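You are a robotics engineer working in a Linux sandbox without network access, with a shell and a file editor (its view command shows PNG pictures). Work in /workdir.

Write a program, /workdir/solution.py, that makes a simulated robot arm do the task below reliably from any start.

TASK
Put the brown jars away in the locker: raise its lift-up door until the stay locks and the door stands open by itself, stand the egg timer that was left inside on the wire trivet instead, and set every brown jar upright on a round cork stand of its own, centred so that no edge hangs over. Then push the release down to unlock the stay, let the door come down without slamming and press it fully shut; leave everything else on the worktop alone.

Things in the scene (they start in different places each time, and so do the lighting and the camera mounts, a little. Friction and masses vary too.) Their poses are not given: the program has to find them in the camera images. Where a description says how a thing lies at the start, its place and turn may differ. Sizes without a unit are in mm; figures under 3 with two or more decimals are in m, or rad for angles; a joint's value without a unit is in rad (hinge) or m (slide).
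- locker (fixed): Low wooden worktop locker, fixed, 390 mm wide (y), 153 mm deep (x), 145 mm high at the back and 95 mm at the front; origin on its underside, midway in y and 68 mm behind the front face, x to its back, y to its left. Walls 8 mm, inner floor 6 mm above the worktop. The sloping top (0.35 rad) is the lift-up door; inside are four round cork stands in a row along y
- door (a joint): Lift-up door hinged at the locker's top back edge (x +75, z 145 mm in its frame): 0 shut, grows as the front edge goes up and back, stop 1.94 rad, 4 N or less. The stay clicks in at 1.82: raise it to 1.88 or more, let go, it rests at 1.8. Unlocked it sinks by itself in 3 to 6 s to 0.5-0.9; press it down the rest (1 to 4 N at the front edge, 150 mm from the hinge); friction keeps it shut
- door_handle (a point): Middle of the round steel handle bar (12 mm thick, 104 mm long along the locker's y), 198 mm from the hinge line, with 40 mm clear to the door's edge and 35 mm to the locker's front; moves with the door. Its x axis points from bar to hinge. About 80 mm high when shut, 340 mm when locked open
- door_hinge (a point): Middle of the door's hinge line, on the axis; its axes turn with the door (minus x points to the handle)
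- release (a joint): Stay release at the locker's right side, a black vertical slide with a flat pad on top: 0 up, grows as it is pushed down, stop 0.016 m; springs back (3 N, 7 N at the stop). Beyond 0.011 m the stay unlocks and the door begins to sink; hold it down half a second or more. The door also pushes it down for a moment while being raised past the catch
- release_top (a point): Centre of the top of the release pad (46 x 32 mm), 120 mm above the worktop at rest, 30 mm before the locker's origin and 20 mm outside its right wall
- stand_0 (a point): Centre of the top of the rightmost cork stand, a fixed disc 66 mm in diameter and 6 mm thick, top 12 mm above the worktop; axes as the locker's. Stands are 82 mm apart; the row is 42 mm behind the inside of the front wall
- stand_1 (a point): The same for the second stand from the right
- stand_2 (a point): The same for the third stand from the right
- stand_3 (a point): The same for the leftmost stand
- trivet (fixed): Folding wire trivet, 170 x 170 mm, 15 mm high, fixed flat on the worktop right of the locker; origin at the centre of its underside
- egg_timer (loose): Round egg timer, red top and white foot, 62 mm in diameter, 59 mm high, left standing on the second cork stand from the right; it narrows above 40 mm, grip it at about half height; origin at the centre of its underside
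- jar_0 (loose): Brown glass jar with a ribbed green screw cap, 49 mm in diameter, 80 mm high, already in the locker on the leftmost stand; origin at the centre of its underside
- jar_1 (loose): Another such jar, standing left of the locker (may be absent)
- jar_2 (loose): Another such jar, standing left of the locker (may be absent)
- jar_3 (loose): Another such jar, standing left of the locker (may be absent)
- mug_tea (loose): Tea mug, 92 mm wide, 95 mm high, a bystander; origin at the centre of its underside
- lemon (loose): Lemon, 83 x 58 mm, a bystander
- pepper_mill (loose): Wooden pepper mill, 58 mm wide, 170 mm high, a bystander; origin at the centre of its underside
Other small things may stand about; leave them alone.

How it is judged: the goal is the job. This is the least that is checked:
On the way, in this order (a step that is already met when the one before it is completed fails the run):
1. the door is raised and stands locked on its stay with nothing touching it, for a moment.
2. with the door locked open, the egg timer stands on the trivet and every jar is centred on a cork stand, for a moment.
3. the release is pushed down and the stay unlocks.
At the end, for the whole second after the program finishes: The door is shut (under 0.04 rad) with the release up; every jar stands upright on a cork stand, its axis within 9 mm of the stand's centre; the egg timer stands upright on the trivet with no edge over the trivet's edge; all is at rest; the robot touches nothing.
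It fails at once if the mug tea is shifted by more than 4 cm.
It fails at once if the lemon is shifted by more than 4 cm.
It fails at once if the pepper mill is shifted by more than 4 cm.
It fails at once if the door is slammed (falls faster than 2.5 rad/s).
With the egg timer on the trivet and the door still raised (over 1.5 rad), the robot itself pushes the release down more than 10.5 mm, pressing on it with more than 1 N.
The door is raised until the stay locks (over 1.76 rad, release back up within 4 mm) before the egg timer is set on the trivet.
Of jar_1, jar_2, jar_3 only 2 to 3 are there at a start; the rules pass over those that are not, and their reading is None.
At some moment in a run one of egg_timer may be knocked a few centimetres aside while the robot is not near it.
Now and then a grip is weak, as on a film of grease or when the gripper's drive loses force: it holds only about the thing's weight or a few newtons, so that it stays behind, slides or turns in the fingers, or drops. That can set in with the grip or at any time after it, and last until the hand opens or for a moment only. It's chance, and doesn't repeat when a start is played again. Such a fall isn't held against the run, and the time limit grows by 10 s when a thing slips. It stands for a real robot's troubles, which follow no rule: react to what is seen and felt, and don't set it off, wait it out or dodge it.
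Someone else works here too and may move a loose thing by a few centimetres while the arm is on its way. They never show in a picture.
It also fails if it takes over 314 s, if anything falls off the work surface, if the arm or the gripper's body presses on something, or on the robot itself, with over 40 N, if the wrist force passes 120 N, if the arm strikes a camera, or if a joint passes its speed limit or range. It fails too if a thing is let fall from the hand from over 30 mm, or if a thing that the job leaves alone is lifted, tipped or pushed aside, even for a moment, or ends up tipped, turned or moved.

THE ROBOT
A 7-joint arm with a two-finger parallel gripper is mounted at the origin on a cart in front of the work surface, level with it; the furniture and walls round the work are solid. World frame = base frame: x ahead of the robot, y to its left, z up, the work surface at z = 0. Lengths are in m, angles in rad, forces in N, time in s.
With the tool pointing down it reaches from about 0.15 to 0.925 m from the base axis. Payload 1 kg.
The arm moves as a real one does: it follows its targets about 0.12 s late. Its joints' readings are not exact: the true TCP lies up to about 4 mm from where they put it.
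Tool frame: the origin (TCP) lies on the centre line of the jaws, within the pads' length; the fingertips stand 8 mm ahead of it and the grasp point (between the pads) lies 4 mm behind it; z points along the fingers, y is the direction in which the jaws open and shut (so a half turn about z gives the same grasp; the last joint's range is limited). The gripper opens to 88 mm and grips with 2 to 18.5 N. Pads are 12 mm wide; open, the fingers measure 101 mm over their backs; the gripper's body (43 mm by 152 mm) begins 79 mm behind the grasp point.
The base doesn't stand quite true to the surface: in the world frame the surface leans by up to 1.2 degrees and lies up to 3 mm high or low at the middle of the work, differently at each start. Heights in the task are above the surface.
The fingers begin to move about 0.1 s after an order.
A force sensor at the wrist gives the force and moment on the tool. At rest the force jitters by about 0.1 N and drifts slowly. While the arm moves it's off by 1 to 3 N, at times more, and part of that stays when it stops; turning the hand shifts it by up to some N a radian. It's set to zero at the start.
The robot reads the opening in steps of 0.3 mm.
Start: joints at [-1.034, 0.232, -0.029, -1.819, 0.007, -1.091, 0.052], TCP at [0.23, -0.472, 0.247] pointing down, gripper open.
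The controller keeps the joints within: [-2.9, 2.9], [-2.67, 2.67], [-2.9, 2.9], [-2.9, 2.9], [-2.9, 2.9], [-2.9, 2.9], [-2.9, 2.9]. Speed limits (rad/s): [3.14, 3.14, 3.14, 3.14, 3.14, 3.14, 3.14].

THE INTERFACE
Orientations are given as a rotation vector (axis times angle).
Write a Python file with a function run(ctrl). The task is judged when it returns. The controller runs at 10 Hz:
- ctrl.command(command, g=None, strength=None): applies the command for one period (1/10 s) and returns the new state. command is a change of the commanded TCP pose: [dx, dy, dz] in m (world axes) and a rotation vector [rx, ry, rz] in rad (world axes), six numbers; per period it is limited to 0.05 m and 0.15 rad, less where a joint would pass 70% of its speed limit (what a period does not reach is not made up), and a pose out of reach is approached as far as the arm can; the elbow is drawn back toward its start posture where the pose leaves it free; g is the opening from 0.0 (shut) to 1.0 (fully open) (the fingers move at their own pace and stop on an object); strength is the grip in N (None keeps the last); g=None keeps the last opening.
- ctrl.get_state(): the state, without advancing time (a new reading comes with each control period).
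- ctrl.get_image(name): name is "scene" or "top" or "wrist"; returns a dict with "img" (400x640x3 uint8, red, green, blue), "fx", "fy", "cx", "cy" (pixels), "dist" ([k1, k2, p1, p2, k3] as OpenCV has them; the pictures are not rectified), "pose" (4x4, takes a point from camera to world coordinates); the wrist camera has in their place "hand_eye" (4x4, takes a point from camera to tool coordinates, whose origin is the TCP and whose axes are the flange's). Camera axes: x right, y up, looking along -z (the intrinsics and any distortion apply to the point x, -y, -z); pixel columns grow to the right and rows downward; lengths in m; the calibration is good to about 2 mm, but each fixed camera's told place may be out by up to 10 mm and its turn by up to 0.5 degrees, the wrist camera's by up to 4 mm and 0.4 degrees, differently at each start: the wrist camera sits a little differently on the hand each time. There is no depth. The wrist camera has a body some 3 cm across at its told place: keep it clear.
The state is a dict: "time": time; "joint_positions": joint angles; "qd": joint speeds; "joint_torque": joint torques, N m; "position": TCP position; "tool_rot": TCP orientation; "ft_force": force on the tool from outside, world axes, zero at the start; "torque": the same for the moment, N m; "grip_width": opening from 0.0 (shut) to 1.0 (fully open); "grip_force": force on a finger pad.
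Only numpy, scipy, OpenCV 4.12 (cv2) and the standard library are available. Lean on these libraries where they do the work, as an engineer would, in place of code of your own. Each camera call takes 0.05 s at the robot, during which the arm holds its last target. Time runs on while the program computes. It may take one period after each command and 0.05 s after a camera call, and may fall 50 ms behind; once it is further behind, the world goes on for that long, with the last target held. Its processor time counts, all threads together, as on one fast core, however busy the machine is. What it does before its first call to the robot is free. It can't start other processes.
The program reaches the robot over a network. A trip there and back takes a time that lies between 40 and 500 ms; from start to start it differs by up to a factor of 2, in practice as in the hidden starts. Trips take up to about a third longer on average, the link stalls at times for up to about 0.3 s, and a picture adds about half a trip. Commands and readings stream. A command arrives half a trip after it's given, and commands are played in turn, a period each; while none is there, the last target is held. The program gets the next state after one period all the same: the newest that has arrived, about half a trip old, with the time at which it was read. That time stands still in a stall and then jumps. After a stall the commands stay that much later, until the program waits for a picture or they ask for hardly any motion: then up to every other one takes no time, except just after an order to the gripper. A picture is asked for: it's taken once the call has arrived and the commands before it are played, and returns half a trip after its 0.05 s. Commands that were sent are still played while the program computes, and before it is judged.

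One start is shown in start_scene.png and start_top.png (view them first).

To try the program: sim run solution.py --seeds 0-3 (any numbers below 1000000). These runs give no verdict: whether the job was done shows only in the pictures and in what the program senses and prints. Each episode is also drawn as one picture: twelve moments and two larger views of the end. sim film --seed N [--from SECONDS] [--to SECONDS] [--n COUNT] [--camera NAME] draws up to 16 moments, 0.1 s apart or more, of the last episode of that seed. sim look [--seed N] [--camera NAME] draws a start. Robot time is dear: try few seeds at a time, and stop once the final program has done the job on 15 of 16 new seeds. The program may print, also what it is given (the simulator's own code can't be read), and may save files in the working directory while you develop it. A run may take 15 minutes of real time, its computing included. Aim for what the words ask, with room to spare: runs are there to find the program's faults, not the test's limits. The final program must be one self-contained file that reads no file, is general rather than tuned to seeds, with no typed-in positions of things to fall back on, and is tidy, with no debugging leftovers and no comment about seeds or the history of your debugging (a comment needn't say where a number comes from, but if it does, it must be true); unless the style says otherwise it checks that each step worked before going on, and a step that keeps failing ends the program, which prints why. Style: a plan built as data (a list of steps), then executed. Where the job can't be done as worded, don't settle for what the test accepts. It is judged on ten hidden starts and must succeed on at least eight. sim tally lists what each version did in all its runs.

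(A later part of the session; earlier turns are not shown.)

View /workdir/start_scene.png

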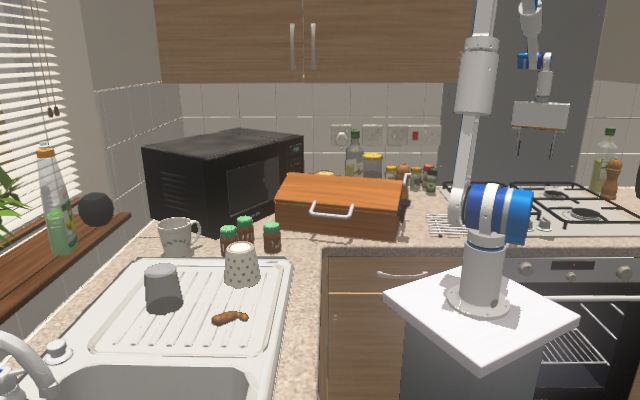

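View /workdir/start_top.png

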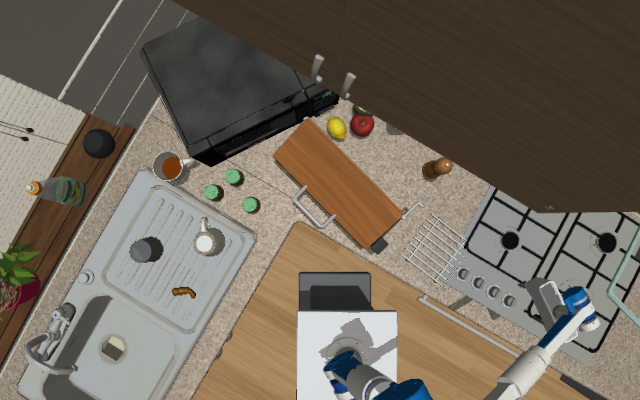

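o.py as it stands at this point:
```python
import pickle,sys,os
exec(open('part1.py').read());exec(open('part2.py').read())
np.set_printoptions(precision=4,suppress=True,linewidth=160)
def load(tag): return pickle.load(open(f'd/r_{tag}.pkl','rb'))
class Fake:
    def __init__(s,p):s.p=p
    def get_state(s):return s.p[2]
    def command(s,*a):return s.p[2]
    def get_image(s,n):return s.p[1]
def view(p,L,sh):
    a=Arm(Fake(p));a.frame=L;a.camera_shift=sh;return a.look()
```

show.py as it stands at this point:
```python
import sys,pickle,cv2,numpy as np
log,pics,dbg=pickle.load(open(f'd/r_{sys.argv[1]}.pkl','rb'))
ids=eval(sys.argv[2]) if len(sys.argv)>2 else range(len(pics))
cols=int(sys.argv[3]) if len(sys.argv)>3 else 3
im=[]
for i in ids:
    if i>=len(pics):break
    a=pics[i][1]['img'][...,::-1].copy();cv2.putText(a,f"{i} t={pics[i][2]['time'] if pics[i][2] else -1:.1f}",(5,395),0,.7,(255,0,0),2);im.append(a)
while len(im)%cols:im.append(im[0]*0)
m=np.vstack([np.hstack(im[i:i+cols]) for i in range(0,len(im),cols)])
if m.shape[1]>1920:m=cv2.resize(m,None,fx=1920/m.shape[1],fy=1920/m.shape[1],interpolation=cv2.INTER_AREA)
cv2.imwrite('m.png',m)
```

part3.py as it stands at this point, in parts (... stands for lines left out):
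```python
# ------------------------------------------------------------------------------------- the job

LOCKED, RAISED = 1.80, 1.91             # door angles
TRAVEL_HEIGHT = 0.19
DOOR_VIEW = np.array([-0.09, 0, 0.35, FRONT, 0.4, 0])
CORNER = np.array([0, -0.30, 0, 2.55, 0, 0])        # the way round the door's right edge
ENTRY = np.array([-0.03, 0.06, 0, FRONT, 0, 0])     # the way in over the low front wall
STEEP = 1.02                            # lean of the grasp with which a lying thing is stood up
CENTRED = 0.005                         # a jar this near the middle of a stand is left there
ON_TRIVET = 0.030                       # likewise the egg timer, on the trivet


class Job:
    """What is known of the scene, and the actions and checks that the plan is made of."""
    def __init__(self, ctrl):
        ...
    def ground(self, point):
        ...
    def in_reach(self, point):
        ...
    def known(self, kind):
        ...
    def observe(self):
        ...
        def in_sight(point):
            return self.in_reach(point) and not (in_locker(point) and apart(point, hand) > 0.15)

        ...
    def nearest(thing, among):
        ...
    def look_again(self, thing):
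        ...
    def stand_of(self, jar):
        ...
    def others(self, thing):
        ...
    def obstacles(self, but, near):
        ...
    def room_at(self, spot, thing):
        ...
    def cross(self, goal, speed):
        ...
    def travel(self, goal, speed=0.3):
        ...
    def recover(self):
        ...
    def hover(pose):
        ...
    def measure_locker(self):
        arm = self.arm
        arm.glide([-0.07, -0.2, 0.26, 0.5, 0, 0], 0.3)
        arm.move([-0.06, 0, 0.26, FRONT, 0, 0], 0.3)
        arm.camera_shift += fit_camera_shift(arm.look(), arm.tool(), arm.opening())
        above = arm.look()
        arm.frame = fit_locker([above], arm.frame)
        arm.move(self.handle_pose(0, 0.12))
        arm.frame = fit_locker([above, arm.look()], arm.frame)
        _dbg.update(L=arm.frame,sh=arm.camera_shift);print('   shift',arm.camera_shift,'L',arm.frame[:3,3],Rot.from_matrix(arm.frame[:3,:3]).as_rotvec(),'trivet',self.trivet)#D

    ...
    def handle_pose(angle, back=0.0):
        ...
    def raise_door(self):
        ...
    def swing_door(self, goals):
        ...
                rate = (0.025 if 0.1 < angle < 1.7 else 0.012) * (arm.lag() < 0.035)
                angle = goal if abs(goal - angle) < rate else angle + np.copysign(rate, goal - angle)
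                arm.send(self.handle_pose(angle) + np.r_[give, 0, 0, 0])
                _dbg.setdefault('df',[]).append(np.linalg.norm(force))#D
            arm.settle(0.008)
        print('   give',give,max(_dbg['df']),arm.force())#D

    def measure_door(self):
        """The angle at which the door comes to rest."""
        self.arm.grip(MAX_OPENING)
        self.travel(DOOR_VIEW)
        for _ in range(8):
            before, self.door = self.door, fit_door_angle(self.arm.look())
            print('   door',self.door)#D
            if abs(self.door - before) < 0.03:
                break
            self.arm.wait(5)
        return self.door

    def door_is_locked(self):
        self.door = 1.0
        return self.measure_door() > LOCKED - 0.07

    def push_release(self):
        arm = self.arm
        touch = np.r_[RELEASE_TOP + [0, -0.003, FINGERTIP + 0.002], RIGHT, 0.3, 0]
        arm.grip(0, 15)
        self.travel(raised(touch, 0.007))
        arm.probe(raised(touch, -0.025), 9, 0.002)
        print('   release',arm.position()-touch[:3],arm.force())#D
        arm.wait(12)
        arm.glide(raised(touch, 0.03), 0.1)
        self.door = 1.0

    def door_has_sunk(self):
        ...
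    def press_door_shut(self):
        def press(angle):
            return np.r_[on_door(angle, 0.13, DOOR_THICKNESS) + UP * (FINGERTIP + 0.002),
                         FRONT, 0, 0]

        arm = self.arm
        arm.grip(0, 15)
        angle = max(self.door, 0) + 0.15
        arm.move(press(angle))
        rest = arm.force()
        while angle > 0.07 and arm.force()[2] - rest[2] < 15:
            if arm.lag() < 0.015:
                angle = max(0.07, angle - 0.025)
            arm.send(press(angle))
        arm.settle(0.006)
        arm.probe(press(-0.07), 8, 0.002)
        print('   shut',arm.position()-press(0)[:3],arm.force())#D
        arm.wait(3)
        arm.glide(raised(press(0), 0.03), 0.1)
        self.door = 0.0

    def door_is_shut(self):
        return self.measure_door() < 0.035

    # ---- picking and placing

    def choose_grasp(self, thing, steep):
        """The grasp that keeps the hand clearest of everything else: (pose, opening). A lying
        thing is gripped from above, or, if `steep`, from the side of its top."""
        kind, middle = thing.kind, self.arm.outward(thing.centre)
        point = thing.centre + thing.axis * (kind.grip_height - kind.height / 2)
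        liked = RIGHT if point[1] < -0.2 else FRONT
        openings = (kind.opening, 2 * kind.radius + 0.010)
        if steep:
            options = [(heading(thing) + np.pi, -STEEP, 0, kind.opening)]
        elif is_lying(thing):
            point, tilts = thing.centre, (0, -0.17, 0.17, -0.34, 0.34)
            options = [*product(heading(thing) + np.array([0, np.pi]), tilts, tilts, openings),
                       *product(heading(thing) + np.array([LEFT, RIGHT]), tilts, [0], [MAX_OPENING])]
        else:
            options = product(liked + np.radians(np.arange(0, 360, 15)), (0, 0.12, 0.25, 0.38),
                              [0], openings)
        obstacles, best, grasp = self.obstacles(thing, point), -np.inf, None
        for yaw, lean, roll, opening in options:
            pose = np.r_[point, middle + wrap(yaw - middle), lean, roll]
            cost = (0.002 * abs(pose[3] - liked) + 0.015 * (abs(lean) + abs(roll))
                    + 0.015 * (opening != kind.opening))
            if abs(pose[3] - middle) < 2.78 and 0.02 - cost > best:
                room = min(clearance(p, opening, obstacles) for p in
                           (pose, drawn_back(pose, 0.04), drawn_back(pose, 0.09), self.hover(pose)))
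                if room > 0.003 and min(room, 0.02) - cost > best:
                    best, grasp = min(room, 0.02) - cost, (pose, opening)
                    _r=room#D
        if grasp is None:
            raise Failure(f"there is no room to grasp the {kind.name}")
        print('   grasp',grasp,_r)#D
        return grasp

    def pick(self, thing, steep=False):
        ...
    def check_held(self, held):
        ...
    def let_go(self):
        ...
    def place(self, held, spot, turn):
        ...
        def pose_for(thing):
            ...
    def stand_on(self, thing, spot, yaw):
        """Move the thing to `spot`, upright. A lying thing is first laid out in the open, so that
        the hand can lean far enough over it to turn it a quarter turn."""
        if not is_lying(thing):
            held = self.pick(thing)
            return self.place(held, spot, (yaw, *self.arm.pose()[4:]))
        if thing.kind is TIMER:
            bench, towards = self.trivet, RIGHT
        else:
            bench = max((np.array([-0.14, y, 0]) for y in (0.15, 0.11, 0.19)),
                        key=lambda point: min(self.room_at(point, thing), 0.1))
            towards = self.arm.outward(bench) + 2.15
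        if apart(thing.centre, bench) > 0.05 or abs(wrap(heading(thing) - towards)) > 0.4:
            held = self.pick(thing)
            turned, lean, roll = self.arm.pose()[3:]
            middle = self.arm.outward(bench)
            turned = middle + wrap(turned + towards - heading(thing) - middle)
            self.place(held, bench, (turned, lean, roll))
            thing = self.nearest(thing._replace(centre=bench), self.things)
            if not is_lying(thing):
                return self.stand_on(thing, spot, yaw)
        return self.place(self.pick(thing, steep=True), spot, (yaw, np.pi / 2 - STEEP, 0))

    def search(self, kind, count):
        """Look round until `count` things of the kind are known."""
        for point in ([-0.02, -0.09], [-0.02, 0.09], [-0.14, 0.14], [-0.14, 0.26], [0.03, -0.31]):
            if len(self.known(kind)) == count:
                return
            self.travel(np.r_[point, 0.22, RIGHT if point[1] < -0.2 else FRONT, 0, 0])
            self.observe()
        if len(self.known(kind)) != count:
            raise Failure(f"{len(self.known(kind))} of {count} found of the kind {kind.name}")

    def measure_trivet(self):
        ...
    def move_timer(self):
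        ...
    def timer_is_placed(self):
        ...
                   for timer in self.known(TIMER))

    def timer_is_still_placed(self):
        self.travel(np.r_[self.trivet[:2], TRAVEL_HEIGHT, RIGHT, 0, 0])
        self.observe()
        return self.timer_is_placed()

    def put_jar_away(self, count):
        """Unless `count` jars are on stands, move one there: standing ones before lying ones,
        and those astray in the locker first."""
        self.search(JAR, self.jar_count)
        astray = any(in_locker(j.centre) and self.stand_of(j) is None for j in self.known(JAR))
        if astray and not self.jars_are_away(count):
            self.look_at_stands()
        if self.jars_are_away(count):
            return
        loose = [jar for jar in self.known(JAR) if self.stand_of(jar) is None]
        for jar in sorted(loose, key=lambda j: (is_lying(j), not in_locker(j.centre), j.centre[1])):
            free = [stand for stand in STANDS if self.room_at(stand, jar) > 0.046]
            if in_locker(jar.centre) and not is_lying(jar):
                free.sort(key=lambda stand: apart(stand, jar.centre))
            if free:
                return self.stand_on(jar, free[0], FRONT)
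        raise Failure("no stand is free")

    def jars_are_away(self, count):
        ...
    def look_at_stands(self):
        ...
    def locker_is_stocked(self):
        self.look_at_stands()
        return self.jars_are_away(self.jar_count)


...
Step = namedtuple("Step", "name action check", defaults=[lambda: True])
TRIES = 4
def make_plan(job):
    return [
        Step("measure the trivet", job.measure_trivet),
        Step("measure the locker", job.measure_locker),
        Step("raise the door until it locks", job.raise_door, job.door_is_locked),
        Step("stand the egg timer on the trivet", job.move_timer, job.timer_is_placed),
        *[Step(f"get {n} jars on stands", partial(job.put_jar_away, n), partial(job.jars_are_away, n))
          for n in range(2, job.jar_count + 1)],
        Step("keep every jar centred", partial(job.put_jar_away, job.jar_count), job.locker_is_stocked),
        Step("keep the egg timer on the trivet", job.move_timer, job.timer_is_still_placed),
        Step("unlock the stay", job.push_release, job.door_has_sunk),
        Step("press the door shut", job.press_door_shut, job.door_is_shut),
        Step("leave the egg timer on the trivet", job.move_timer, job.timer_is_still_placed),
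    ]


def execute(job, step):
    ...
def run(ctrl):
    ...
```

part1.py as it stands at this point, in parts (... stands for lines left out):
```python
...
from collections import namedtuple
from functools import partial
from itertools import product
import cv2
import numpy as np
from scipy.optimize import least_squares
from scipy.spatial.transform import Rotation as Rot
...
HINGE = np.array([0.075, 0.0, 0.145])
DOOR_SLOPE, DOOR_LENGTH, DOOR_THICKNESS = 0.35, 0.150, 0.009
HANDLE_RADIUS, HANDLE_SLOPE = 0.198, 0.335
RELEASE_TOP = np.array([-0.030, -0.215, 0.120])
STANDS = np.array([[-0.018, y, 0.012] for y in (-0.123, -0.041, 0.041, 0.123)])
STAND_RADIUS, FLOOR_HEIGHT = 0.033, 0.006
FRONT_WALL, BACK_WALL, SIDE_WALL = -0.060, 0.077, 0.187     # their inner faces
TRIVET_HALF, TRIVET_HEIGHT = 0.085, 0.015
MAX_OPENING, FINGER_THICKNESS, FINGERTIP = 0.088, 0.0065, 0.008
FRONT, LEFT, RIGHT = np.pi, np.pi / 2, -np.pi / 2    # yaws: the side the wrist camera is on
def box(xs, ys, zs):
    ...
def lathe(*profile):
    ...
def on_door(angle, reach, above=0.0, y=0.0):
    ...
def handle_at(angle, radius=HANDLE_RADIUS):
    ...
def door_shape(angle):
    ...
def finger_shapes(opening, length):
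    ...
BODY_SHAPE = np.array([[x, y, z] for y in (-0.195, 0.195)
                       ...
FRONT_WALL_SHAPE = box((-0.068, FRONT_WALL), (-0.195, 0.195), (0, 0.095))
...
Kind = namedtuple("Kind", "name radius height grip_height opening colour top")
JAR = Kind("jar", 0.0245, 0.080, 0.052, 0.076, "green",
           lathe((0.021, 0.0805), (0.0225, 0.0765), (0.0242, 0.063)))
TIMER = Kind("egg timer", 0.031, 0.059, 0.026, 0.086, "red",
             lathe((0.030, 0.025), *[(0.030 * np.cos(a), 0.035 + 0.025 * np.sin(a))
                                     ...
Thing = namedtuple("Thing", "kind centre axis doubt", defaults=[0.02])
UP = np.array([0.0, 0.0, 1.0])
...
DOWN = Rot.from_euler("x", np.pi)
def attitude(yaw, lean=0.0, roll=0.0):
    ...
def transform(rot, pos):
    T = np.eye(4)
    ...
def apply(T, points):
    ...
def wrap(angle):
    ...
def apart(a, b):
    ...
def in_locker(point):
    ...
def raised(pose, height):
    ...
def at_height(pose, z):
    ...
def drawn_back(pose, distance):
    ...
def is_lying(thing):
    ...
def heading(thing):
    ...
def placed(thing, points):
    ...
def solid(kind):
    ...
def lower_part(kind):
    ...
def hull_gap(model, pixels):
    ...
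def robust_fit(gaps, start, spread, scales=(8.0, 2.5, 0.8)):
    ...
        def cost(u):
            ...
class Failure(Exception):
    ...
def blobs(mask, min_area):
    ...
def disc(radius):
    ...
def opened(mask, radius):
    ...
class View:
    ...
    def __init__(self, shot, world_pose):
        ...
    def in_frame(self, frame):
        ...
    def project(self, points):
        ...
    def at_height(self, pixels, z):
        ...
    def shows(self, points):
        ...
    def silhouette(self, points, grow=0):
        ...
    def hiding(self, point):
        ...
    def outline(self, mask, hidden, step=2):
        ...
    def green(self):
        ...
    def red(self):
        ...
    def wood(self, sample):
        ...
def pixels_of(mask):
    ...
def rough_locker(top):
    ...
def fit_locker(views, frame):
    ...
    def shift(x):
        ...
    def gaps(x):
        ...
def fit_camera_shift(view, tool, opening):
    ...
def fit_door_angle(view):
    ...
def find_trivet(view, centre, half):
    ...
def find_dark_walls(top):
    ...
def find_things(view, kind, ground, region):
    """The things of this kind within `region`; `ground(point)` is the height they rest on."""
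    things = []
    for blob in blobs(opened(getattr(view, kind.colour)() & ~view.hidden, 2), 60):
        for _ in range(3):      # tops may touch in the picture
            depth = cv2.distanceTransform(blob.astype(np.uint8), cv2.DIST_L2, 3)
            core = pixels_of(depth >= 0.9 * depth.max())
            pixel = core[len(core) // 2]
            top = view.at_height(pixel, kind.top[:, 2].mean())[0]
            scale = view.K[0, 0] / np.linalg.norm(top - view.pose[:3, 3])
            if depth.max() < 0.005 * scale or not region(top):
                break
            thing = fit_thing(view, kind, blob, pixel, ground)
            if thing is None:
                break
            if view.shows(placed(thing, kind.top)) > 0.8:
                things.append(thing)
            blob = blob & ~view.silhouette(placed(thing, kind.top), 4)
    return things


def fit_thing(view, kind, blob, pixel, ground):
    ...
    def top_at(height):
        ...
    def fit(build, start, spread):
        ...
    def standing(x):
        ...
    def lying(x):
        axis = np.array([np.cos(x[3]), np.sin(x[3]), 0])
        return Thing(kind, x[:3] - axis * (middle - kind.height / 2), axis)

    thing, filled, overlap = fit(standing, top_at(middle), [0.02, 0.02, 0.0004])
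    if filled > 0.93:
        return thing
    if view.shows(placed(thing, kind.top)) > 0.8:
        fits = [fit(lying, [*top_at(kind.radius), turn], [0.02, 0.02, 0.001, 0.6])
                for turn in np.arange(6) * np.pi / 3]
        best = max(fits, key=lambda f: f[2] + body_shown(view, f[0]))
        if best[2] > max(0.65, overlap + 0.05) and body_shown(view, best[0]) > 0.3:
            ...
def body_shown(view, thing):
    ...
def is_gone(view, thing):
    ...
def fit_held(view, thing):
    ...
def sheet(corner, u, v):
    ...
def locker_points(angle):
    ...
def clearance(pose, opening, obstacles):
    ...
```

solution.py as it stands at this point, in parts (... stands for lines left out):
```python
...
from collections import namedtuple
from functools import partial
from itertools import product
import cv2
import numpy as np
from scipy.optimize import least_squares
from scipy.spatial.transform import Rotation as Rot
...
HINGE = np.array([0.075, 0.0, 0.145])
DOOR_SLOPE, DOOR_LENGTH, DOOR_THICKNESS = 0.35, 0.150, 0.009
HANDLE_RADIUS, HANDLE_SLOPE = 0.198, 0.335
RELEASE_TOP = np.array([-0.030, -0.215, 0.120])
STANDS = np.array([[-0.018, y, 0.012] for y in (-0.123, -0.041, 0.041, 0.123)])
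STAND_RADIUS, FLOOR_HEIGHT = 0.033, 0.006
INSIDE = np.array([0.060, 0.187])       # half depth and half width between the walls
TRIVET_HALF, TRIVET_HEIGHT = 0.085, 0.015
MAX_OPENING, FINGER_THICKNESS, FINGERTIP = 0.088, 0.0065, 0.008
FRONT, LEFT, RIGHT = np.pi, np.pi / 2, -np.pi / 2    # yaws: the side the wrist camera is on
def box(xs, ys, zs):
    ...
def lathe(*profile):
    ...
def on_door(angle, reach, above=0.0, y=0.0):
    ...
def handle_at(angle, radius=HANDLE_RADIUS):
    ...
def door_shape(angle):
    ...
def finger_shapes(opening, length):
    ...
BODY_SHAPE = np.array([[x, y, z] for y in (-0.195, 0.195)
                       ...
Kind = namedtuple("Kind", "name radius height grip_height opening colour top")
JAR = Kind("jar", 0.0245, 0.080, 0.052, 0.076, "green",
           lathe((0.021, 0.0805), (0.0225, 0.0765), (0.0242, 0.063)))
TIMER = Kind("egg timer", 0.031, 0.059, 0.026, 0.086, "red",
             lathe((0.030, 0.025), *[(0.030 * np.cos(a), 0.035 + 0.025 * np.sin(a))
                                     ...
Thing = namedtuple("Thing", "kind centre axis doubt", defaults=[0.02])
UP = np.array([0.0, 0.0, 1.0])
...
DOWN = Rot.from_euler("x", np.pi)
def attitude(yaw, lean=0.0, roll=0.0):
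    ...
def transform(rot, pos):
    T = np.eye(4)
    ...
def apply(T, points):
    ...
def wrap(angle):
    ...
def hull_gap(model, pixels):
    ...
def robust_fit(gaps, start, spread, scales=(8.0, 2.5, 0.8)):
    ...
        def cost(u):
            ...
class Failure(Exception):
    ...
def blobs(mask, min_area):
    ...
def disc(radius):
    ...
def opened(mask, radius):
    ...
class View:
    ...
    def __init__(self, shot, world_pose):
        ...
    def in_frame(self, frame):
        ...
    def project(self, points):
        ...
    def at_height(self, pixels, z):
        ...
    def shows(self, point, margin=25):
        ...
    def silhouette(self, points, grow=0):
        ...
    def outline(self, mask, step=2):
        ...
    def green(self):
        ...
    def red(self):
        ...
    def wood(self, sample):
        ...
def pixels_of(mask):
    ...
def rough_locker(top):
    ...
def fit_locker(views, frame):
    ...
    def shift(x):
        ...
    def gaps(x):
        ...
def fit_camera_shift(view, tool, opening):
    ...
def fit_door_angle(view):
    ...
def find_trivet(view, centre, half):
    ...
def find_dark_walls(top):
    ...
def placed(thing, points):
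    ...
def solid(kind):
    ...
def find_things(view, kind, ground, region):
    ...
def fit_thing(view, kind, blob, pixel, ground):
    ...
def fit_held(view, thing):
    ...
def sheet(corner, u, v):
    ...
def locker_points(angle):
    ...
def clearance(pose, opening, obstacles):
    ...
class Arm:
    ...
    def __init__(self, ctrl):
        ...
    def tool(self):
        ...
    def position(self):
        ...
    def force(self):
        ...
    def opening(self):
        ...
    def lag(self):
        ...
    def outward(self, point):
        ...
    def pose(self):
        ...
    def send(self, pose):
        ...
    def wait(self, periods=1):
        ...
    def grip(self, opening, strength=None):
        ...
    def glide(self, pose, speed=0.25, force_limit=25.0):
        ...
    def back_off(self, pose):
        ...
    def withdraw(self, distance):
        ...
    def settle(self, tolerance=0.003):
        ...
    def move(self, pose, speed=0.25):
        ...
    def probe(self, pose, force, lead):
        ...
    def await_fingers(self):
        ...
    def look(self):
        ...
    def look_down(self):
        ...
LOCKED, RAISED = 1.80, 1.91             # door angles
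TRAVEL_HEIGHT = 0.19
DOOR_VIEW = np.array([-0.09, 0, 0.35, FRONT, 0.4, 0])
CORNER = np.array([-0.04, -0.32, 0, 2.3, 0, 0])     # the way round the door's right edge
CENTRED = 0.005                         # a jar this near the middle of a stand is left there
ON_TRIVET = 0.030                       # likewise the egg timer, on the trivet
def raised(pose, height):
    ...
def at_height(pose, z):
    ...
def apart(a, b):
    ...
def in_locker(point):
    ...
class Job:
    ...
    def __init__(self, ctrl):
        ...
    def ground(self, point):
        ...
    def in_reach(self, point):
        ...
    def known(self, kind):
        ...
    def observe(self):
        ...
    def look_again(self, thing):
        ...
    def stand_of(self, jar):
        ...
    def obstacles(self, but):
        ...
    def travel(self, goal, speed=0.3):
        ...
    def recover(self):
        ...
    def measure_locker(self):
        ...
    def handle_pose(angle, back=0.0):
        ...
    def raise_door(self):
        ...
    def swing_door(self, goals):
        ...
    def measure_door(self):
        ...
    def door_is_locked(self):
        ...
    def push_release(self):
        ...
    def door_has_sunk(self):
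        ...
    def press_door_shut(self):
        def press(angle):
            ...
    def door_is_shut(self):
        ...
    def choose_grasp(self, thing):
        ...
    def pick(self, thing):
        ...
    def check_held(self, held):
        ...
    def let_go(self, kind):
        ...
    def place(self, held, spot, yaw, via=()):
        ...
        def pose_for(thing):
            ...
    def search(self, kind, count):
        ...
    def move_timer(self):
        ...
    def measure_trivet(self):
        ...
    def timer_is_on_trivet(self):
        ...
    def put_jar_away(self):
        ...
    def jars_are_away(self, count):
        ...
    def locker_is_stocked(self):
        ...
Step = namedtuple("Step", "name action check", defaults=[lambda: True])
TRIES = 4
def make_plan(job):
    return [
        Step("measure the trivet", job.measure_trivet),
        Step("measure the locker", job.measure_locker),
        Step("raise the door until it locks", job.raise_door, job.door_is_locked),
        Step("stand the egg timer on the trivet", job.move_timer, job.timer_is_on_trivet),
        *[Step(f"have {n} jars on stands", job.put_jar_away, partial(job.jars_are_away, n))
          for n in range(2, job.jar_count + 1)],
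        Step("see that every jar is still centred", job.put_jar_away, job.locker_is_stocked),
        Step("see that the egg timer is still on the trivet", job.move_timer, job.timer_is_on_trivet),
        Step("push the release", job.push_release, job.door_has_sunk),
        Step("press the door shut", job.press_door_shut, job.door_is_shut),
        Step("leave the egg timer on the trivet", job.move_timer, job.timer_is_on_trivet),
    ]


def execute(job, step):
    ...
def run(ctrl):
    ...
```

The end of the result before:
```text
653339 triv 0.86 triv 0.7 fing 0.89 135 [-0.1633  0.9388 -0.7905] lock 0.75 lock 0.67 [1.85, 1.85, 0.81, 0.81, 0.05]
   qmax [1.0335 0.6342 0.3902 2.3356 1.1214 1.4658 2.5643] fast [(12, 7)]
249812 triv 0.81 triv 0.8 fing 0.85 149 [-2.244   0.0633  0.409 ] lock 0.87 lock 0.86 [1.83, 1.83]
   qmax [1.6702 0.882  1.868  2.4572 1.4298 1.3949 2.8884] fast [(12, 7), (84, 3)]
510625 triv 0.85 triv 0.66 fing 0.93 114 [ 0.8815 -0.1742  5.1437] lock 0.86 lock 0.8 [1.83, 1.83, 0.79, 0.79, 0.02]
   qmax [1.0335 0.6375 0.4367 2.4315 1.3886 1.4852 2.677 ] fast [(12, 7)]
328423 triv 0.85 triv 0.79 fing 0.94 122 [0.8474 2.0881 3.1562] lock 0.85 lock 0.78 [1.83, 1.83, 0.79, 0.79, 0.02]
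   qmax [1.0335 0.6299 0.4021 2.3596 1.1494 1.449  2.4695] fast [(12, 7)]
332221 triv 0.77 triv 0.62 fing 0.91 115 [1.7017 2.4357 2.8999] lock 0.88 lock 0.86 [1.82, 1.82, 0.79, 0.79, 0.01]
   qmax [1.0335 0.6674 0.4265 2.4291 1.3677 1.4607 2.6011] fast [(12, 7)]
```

```bash
cd /workdir; python -c "
from o import *
log,pics,dbg=load('249812');L=dbg['L']
for d,g,s in log[::8]:
    if 154<s['time']<187:print(round(s['time'],1),s['joint_positions'],apply(np.linalg.inv(L),s['position']))
print([(round(s['time'],1)) for _,_,s in log if abs(s['joint_positions'][6])>2.7][::5])
"; sim film --seed 5 --from 150 --to 186 --n 12
```

```text
154.2 [ 0.7684  0.4633 -0.2822 -1.8028  0.1776 -0.885   2.7847] [-0.1421  0.1513  0.1365]
155.1 [ 0.7854  0.4022 -0.3024 -1.7546  0.1539 -0.9943  2.8047] [-0.1421  0.1509  0.1897]
156.1 [ 0.7854  0.4017 -0.3025 -1.7525  0.1521 -0.9983  2.8019] [-0.1418  0.1508  0.1908]
156.9 [ 0.7991  0.4447 -0.2553 -1.6922  0.0726 -1.1308  2.7001] [-0.16    0.1549  0.19  ]
157.7 [ 0.8815  0.5156 -0.1525 -1.6298 -0.175  -1.3249  2.5517] [-0.1974  0.1628  0.1899]
158.5 [ 1.0779  0.5661 -0.1161 -1.6834 -0.5054 -1.3949  2.4485] [-0.2403  0.1734  0.1903]
159.3 [ 1.2679  0.5895 -0.1584 -1.8043 -0.7629 -1.3556  2.4458] [-0.2702  0.1785  0.19  ]
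160.1 [ 1.3383  0.6022 -0.2069 -1.8378 -0.8163 -1.3273  2.4494] [-0.2762  0.1791  0.1899]
161.1 [ 1.3659  0.6084 -0.2404 -1.8372 -0.8079 -1.3081  2.4383] [-0.2771  0.18    0.1896]
161.9 [ 1.4211  0.5799 -0.278  -1.9632 -0.9042 -1.1732  2.4689] [-0.2738  0.1642  0.1736]
162.7 [ 1.3672  0.7257 -0.3257 -2.0062 -0.9836 -0.9912  2.5858] [-0.225   0.1612  0.0928]
163.5 [ 1.3452  0.8041 -0.354  -2.0125 -1.0252 -0.9077  2.6449] [-0.202   0.1597  0.0555]
164.5 [ 1.3496  0.8158 -0.369  -2.0122 -1.0275 -0.8892  2.6468] [-0.1983  0.16    0.0519]
165.3 [ 1.3381  0.8365 -0.3876 -2.0166 -1.0461 -0.8563  2.6603] [-0.1846  0.1577  0.0438]
166.1 [ 1.3253  0.858  -0.4041 -2.0197 -1.0685 -0.8238  2.6768] [-0.1713  0.1561  0.0354]
166.9 [ 1.31    0.8798 -0.4186 -2.022  -1.0941 -0.7926  2.6959] [-0.1577  0.1545  0.0269]
167.7 [ 1.3083  0.882  -0.4199 -2.0222 -1.0971 -0.7894  2.6982] [-0.1563  0.1543  0.026 ]
168.5 [ 1.3282  0.8585 -0.4066 -2.0225 -1.0675 -0.8216  2.6778] [-0.1715  0.1547  0.0353]
169.4 [ 1.3531  0.8125 -0.395  -2.0206 -1.0283 -0.8701  2.6364] [-0.1889  0.156   0.0567]
170.2 [ 1.4691  0.6273 -0.3475 -1.9708 -0.8807 -1.1125  2.4775] [-0.27    0.1606  0.1548]
171.0 [ 1.503   0.5598 -0.3316 -1.9349 -0.8204 -1.1877  2.4078] [-0.3001  0.1618  0.1896]
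171.8 [ 1.2629  0.3642 -0.2271 -1.9203 -0.4791 -0.9913  2.0282] [-0.2989  0.1611  0.1901]
172.6 [ 0.9275  0.2945 -0.0951 -1.8766  0.0139 -0.9538  1.5154] [-0.2981  0.1616  0.1906]
173.4 [ 0.8556  0.2859 -0.0539 -1.8838  0.0285 -0.9562  1.3043] [-0.2853  0.1572  0.1906]
174.2 [ 0.6897  0.2652  0.0162 -1.9102  0.0065 -0.9508  0.5917] [-0.2324  0.1372  0.1906]
175.0 [ 0.4724  0.258   0.0884 -1.92   -0.0136 -0.9497 -0.4373] [-0.157   0.1086  0.1907]
175.8 [ 0.2787  0.2719  0.1437 -1.9019 -0.0313 -0.9575 -1.4315] [-0.0847  0.08    0.1911]
176.6 [ 0.1763  0.2936  0.1618 -1.8731 -0.0396 -0.9669 -2.0607] [-0.0389  0.0629  0.191 ]
177.4 [ 0.222   0.273   0.1001 -1.9146 -0.0944 -0.9043 -2.1352] [-0.0277  0.0464  0.1895]
178.2 [ 0.4902  0.1389 -0.1231 -2.2356 -0.7233 -0.6033 -1.5638] [-0.0178 -0.032   0.1899]
179.2 [ 0.5399  0.1327 -0.1706 -2.2744 -0.8437 -0.5809 -1.4474] [-0.0165 -0.0413  0.1899]
180.0 [ 0.5847  0.2575 -0.2448 -2.3202 -1.0315 -0.4448 -1.2268] [-0.0144 -0.0404  0.1337]
180.8 [ 0.6774  0.4341 -0.3943 -2.3461 -1.3633 -0.2789 -0.8541] [-0.0131 -0.0405  0.0718]
181.6 [ 0.6658  0.4319 -0.3837 -2.3485 -1.3839 -0.282  -0.8349] [-0.0128 -0.0405  0.0714]
182.4 [ 0.6465  0.4343 -0.3651 -2.35   -1.4128 -0.2885 -0.8098] [-0.0118 -0.0404  0.0688]
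183.2 [ 0.6214  0.4217 -0.3334 -2.3553 -1.4097 -0.3031 -0.8168] [-0.0134 -0.0408  0.0697]
184.0 [ 0.6366  0.1647 -0.1827 -2.3586 -0.9592 -0.5508 -1.2242] [-0.0572 -0.0428  0.1538]
184.8 [ 0.6773  0.075  -0.1561 -2.3367 -0.8437 -0.6595 -1.3205] [-0.077  -0.0401  0.1898]
185.7 [ 0.6853  0.075  -0.1662 -2.3355 -0.8427 -0.6591 -1.3212] [-0.0763 -0.0406  0.1904]
186.5 [ 0.6255  0.1203 -0.1606 -2.2319 -0.615  -0.6637 -1.5708] [-0.0651 -0.0181  0.1901]
[84.0, 84.5, 85.0, 85.5, 86.0, 86.5, 87.0, 87.5, 88.0, 88.5, 89.0, 89.5, 90.0, 90.5, 91.0, 91.5, 92.0, 147.7, 148.4, 148.9, 149.4, 150.8, 151.2, 151.8, 152.3, 152.8, 153.3, 153.8, 154.2, 154.8, 155.5, 156.0, 156.5]
picture: /workdir/pics/part_1_5.png
```

```bash
cd /workdir; python - <<'E'
s=open('part3.py').read()
s=s.replace("DOOR_VIEW = ","SHUT_VIEW = np.array([-0.06, 0, 0.26, FRONT, 0, 0])     # fingertips against the shut door\nDOOR_VIEW = ",1)
s=s.replace("STEEP = 1.02","YAW_RANGE = (-2.46, 2.78)               # about `Arm.outward`, as the last joint allows\nSTEEP = 1.02")
s=s.replace("arm.move([-0.06, 0, 0.26, FRONT, 0, 0], 0.3)","arm.move(SHUT_VIEW, 0.3)")
s=s.replace("        arm.move(self.handle_pose(0, 0.12))\n","        arm.move(self.handle_pose(0, 0.12), 0.08)\n")
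s=s.replace("if abs(pose[3] - middle) < 2.78 and","if YAW_RANGE[0] < pose[3] - middle < YAW_RANGE[1] and")
s=s.replace("middle + wrap(turned + towards - heading(thing) - middle)","middle + np.clip(wrap(turned + towards - heading(thing) - middle), *YAW_RANGE)")
s=s.replace("outward(bench) + 2.15","outward(bench) + 2.25").replace("towards)) > 0.4","towards)) > 0.3")
s=s.replace("return self.in_reach(point) and not (in_locker(point) and apart(point, hand) > 0.15)","return self.in_reach(point) and apart(point, hand) < (0.15 if in_locker(point) else 0.22)")
a=s.index("    def measure_door(");b=s.index("    def push_release(")
s=s[:a]+'''    def measure_door(self):
        """The angle at which the door comes to rest."""
        self.arm.grip(MAX_OPENING)
        self.travel(DOOR_VIEW)
        self.door = fit_door_angle(self.arm.look())
        for _ in range(8):
            self.arm.wait(5)
            before, self.door = self.door, fit_door_angle(self.arm.look())
            print('   door',before,self.door)#D
            if abs(self.door - before) < 0.025:
                break
        return self.door

    def door_is_locked(self):
        return self.measure_door() > LOCKED - 0.07

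'''+s[b:]
s=s.replace('''        arm.glide(raised(touch, 0.03), 0.1)
        self.door = 1.0
''','''        arm.glide(raised(touch, 0.03), 0.1)
''')
s=s.replace('''        arm.settle(0.006)
        arm.probe(press(-0.07), 8, 0.002)''','''        self.door = angle
        if angle > 0.07:
            arm.glide(press(angle + 0.2), 0.1)
            raise Failure("something holds the door up")
        arm.settle(0.006)
        arm.probe(press(-0.07), 8, 0.002)''')
s=s.replace('''        self.door = 0.0

    def door_is_shut(self):
        return self.measure_door() < 0.035''','''
    def door_is_shut(self):
        self.arm.move(SHUT_VIEW)
        self.door = fit_door_angle(self.arm.look())
        print('   door',self.door)#D
        return self.door < 0.03''')
s=s.replace("if len(self.known(kind)) == count:","if len(self.known(kind)) >= count:").replace("if len(self.known(kind)) != count:","if len(self.known(kind)) < count:")
s=s.replace('''f"{len(self.known(kind))} of {count} found of the kind {kind.name}"''','''f"one {kind.name} is nowhere to be seen"''')
a=s.index("    def put_jar_away(");b=s.index("        for jar in sorted(loose")
s=s[:a]+'''    def loose_jars(self):
        return [jar for jar in self.known(JAR) if self.stand_of(jar) is None]

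    def put_jar_away(self, count=len(STANDS)):
        """Unless `count` jars are on stands, move one there: standing ones before lying ones,
        and those astray in the locker first."""
        self.search(JAR, self.jar_count)
        if any(in_locker(jar.centre) for jar in self.loose_jars()):
            self.look_at_stands()
        loose = self.loose_jars()
        if not loose or self.jars_are_away(count):
            return
'''+s[b:]
s=s.replace("                return self.stand_on(jar, free[0], FRONT)","                self.stand_on(jar, free[0], FRONT)\n                return")
s=s.replace("        return self.jars_are_away(self.jar_count)","        return self.jars_are_away(self.jar_count) and not self.loose_jars()")
s=s.replace("partial(job.put_jar_away, job.jar_count), job.locker","job.put_jar_away, job.locker")
s=s.replace("TRIES = 4","TRIES = 5")
open('part3.py','w').write(s)
E
cat > x4.py <<'E'

_n={'door':0,'t':0,'j':0}
_sw=Job.swing_door
def swing(self,goals):
    _n['door']+=1
    if _n['door']==1:
        _sw(self,(1.3,));raise Failure('TEST abort')
    _sw(self,goals)
Job.swing_door=swing
_send=Arm.send
def send(self,pose):
    _send(self,pose)
    o=self.opening()
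    if not _n['t'] and .056<o<.063 and pose[2]>.18 and pose[1]<-.11: _n['t']=1;print('TEST drop timer',pose);self.grip(.066);self.wait(2);self.grip(0)
    if not _n['j'] and .043<o<.05 and pose[2]>.18 and pose[0]>-.075 and pose[1]>0 and pose[3]>2.5: _n['j']=1;print('TEST drop jar',pose);self.grip(.054);self.wait(2);self.grip(0)
Arm.send=send
E
cat part1.py part2.py part3.py x4.py rec.py > dev.py; sim run dev.py --seeds 9
```

```text
seed 9: ran (211.37 s, 0.68 s of it while the program computed)
  peaks (forces smoothed over 0.04 s; joint_speed as a share of its limit): {'wrist_N': 11.31, 'joint_speed': 0.68}; upsets: ['jar_1 was moved 22 mm at 15.4 s', 'egg_timer knocked at 46.1 s']
  printed:
      3.3 s  done: measure the trivet
       shift [ 0.0004 -0.0007  0.0044] L [ 0.539   0.0371 -0.0013] [-0.0046  0.0044 -0.6429] trivet [ 0.0095 -0.3585  0.015 ]
     14.5 s  done: measure the locker
       give [0.0024 0.0003 0.0002] 10.208018670155774 [-4.5684  4.9553  1.1986]
     26.6 s  not done: raise the door until it locks: TEST abort
       door 0.8000000000000002 0.8000000000000002
       give [-0.0002  0.0008  0.0005] 10.342456399813022 [-0.365   6.2012 -2.3828]
       door 1.8300000000000003 1.8200000000000003
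     56.5 s  done: raise the door until it locks
       grasp (array([-0.018 , -0.041 ,  0.038 ,  3.1416,  0.12  ,  0.    ]), 0.086) 0.024107572359212064
       obs 58.5 [('j', [-132.0, 123.1, 40.7]), ('e', [-22.7, -80.1, 41.3])]
       grasp (array([-0.0227, -0.0801,  0.0378,  3.1416,  0.    ,  0.    ]), 0.086) 0.021076062992945198
       obs 61.4 [('e', [-20.5, -80.4, 41.2])]
       held [-1.3662 -0.2554  0.1652] 0.0599 [-1.0501 -0.9294 -1.4648] 18.0
    TEST drop timer [-0.0175 -0.1125  0.19    3.055   0.      0.    ]
       obs 76.7 []
     76.7 s  not done: stand the egg timer on the trivet: the egg timer slipped from the fingers
       obs 84.3 [('e', [-24.2, -87.9, 41.4])]
       grasp (array([-0.0242, -0.0879,  0.0379,  3.1416,  0.    ,  0.    ]), 0.086) 0.022589870433525207
       obs 85.4 [('e', [-23.7, -88.0, 41.4])]
       grasp (array([-0.0237, -0.088 ,  0.0379,  3.1416,  0.    ,  0.    ]), 0.086) 0.02205746740062372
       obs 87.6 [('e', [-21.4, -88.3, 41.2])]
       held [-0.561  -0.4388 -1.4506] 0.0602 [-1.2408 -0.9381 -1.3961] 18.0
       held [ 0.1473 -0.3082 -2.4612] 0.0602 [-0.4049 -0.6748 -1.3207] 18.0
       placed True [0.2548 0.0367 4.4389] [-2.5928  0.0638  8.8691]
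       obs 106.9 [('e', [10.4, -357.6, 44.9])]
    106.9 s  done: stand the egg timer on the trivet
       grasp (array([-0.132 ,  0.1231,  0.0527,  3.1416,  0.    ,  0.    ]), 0.076) 0.05596190010569175
       obs 114.9 [('j', [-215.6, 179.1, 39.8]), ('j', [-206.7, 290.9, 40.3]), ('j', [-134.8, 121.5, 40.0]), ('j', [-22.9, 122.0, 51.9])]
       grasp (array([-0.1348,  0.1215,  0.052 ,  3.1416,  0.    ,  0.    ]), 0.076) 0.04945999878217189
       obs 117.0 [('j', [-214.5, 178.5, 40.5]), ('j', [-134.2, 121.5, 40.1])]
       held [-0.9342 -0.1279  1.5864] 0.0469 [-1.1085 -0.6494 -0.918 ] 18.0
    TEST drop jar [-0.0686  0.0828  0.19    3.1416  0.      0.    ]
       obs 128.4 []
    128.4 s  not done: get 2 jars on stands: the jar slipped from the fingers
       obs 130.4 []
       obs 132.4 [('j', [-21.2, 125.3, 51.7])]
       obs 134.2 [('j', [-215.7, 178.8, 39.9]), ('j', [-207.4, 291.2, 40.2]), ('j', [-23.5, 123.6, 51.9])]
       obs 136.0 [('j', [-217.7, 176.9, 40.0]), ('j', [-208.6, 291.0, 39.9])]
       obs 144.5 [('e', [8.9, -357.4, 45.0])]
    144.5 s  not done: get 2 jars on stands: one jar is nowhere to be seen
       obs 152.3 []
       obs 154.4 [('j', [-21.4, 125.4, 51.7])]
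       obs 156.2 [('j', [-215.5, 179.1, 39.9]), ('j', [-207.3, 291.3, 40.3]), ('j', [-23.7, 123.9, 51.9])]
       obs 158.0 [('j', [-218.1, 176.9, 40.0]), ('j', [-208.9, 291.0, 39.9])]
       obs 166.6 [('e', [8.9, -357.4, 45.0])]
    166.6 s  not done: get 2 jars on stands: one jar is nowhere to be seen
       obs 174.0 []
       obs 175.9 [('j', [-21.3, 125.4, 51.6])]
       obs 177.7 [('j', [-215.5, 178.9, 39.9]), ('j', [-207.2, 291.1, 40.2]), ('j', [-23.7, 123.7, 51.9])]
       obs 179.9 [('j', [-218.1, 176.9, 40.0]), ('j', [-208.9, 290.9, 40.0])]
       obs 188.4 [('e', [8.9, -357.4, 45.0])]
    188.4 s  not done: get 2 jars on stands: one jar is nowhere to be seen
       obs 195.9 []
       obs 197.8 [('j', [-21.3, 125.4, 51.6])]
       obs 199.6 [('j', [-215.5, 178.9, 39.9]), ('j', [-207.3, 291.2, 40.2]), ('j', [-23.8, 123.9, 51.9])]
       obs 201.5 [('j', [-218.2, 177.0, 39.9]), ('j', [-208.9, 291.0, 39.9])]
       obs 210.0 [('e', [8.9, -357.4, 45.0])]
    210.0 s  not done: get 2 jars on stands: one jar is nowhere to be seen
    Stopped: could not get 2 jars on stands in 5 tries: one jar is nowhere to be seen
    tag 439388
seed 9 drawn, picture: /workdir/pics/film_14_9.png
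1 run
```

```bash
cd /workdir; sim film --seed 9 --from 123.6 --to 126.6 --n 16 --camera top; python -c "
from o import *
log,pics,dbg=load('439388');print([(i,round(p[2]['time'],1)) for i,p in enumerate(pics)][15:26])"; cp pics/part_2_9.png f.png; python show.py 439388 "range(20,23)"
```

View /workdir/f.png

View /workdir/m.png

```text
picture: /workdir/pics/part_2_9.png
[(15, 87.6), (16, 92.5), (17, 100.9), (18, 106.9), (19, 114.9), (20, 117.0), (21, 121.8), (22, 128.4), (23, 130.4), (24, 132.4), (25, 134.2)]
```

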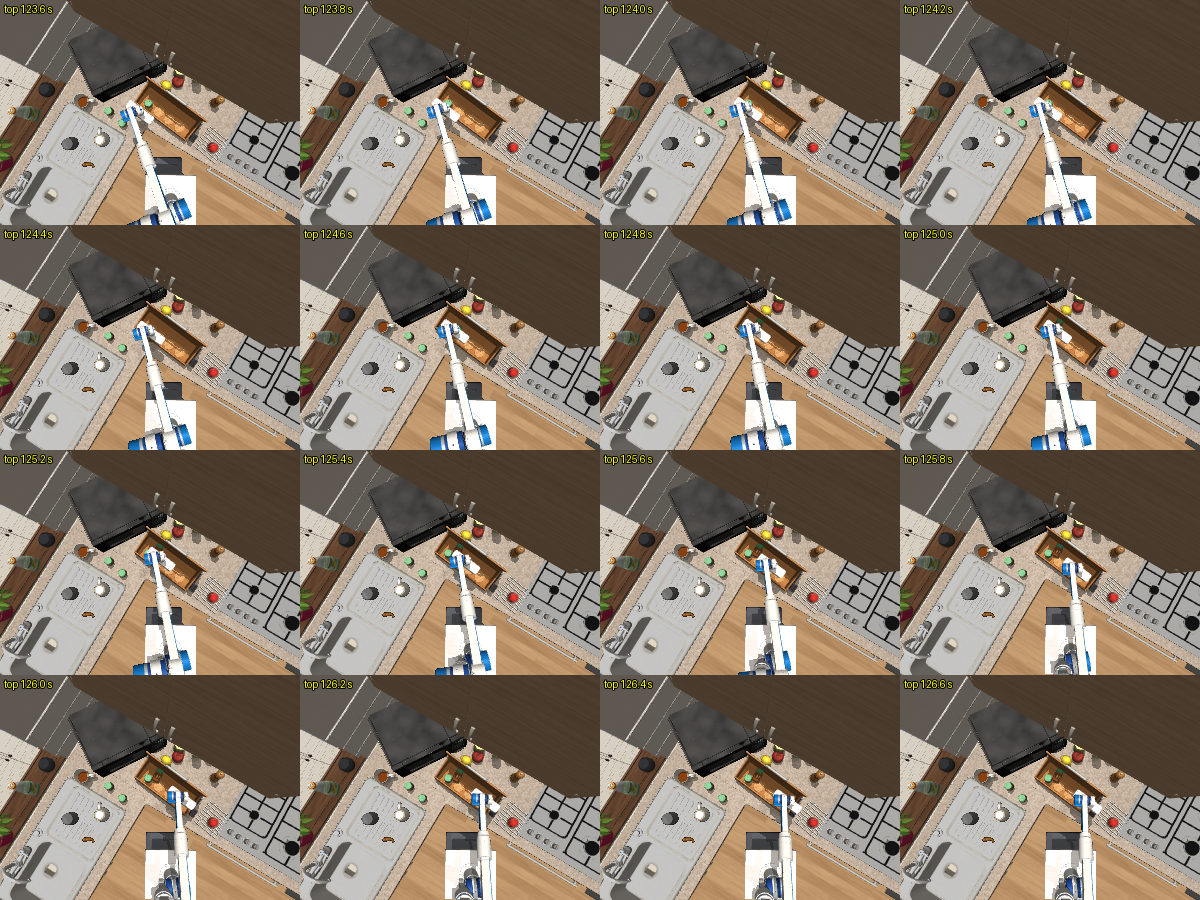

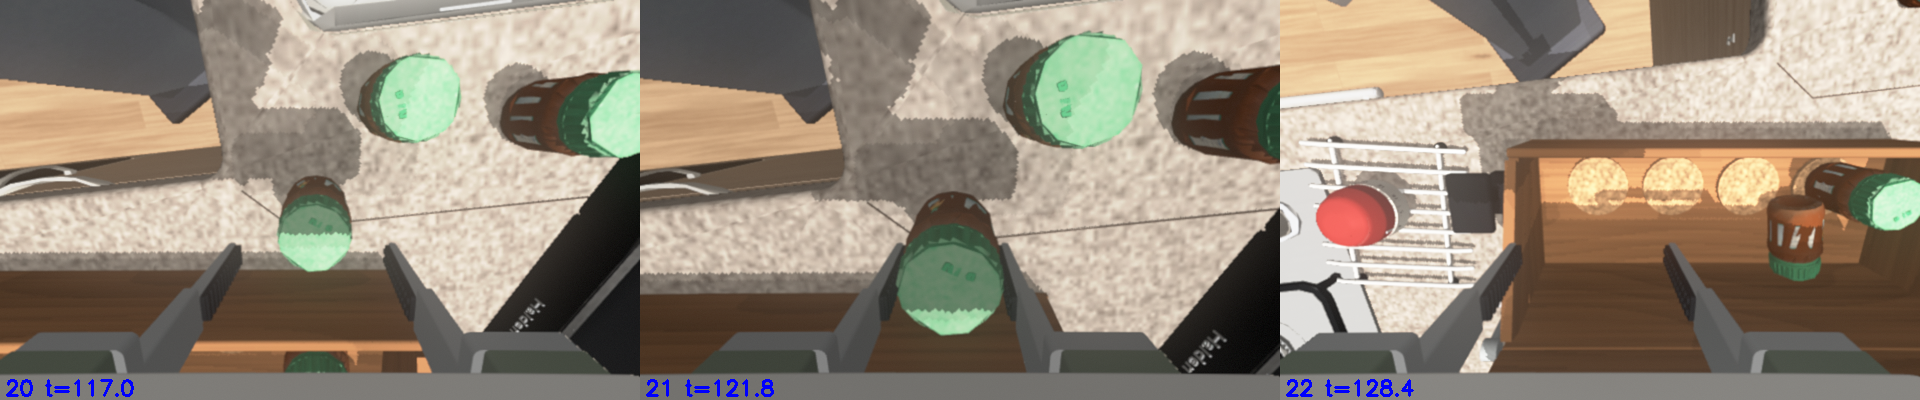

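```bash
cd /workdir; python show.py 439388 "range(23,25)" 2; cat > t9.py <<'E'
from o import *
src=open('part1.py').read().replace("        if best[2] >","        print([(f[0].centre,round(heading(f[0]),2),round(f[2],2),round(body_shown(view,f[0]),2)) for f in fits],overlap)\n        if best[2] >").replace("            if depth.max() <","            print('blob',pixel,blob.sum(),depth.max(),.005*scale,top,region(top))\n            if depth.max() <")
exec(src);exec(open('part2.py').read());exec(open('part3.py').read())
log,pics,dbg=load(sys.argv[1]);j=Job(Fake(pics[0]));j.arm.frame=dbg['L'];j.arm.camera_shift=dbg['sh'];j.door=1.82
for i in eval(sys.argv[2]):
    print('----',i);j.arm.ctrl=Fake(pics[i]);j.observe()
E
python t9.py 439388 "(23,24)" | sed -n '/----/,$p'
```

View /workdir/m.png

```text
---- 23
blob [537 195] 2475 24.83 4.063446792763906 [-0.0158  0.1285  0.0733] False
blob [475 259] 628 8.0543 4.130077754247889 [0.0541 0.0765 0.0733] False
blob [ 68 208] 2935 25.785 3.429841911722115 [ 0.0059 -0.3654  0.0466] False
   obs 130.4 []
---- 24
blob [545   0] 249 8.595 4.172541933517243 [-0.1855  0.2827  0.0733] False
blob [353 191] 1905 22.92 5.016007027917843 [-0.02    0.1257  0.0733] True
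blob [  0 200] 0 0.0 3.370191236434879 [-0.0108 -0.2273  0.0733] False
blob [327 254] 587 8.595 4.667363477625018 [0.0483 0.1002 0.0733] True
[(array([0.0341, 0.0824, 0.03  ]), np.float64(0.41), np.float64(0.9), np.float64(0.26)), (array([0.0341, 0.0823, 0.03  ]), np.float64(0.41), np.float64(0.9), np.float64(0.26)), (array([0.0929, 0.0907, 0.03  ]), np.float64(3.04), np.float64(0.55), np.float64(0.0)), (array([0.0927, 0.0919, 0.03  ]), np.float64(3.08), np.float64(0.55), np.float64(0.0)), (array([0.0915, 0.1055, 0.03  ]), np.float64(-2.74), np.float64(0.57), np.float64(0.0)), (array([0.0318, 0.0975, 0.0301]), np.float64(-0.15), np.float64(0.9), np.float64(0.22))] 0.2781995661605206
   obs 132.4 [('j', [-21.2, 125.3, 51.7])]
```

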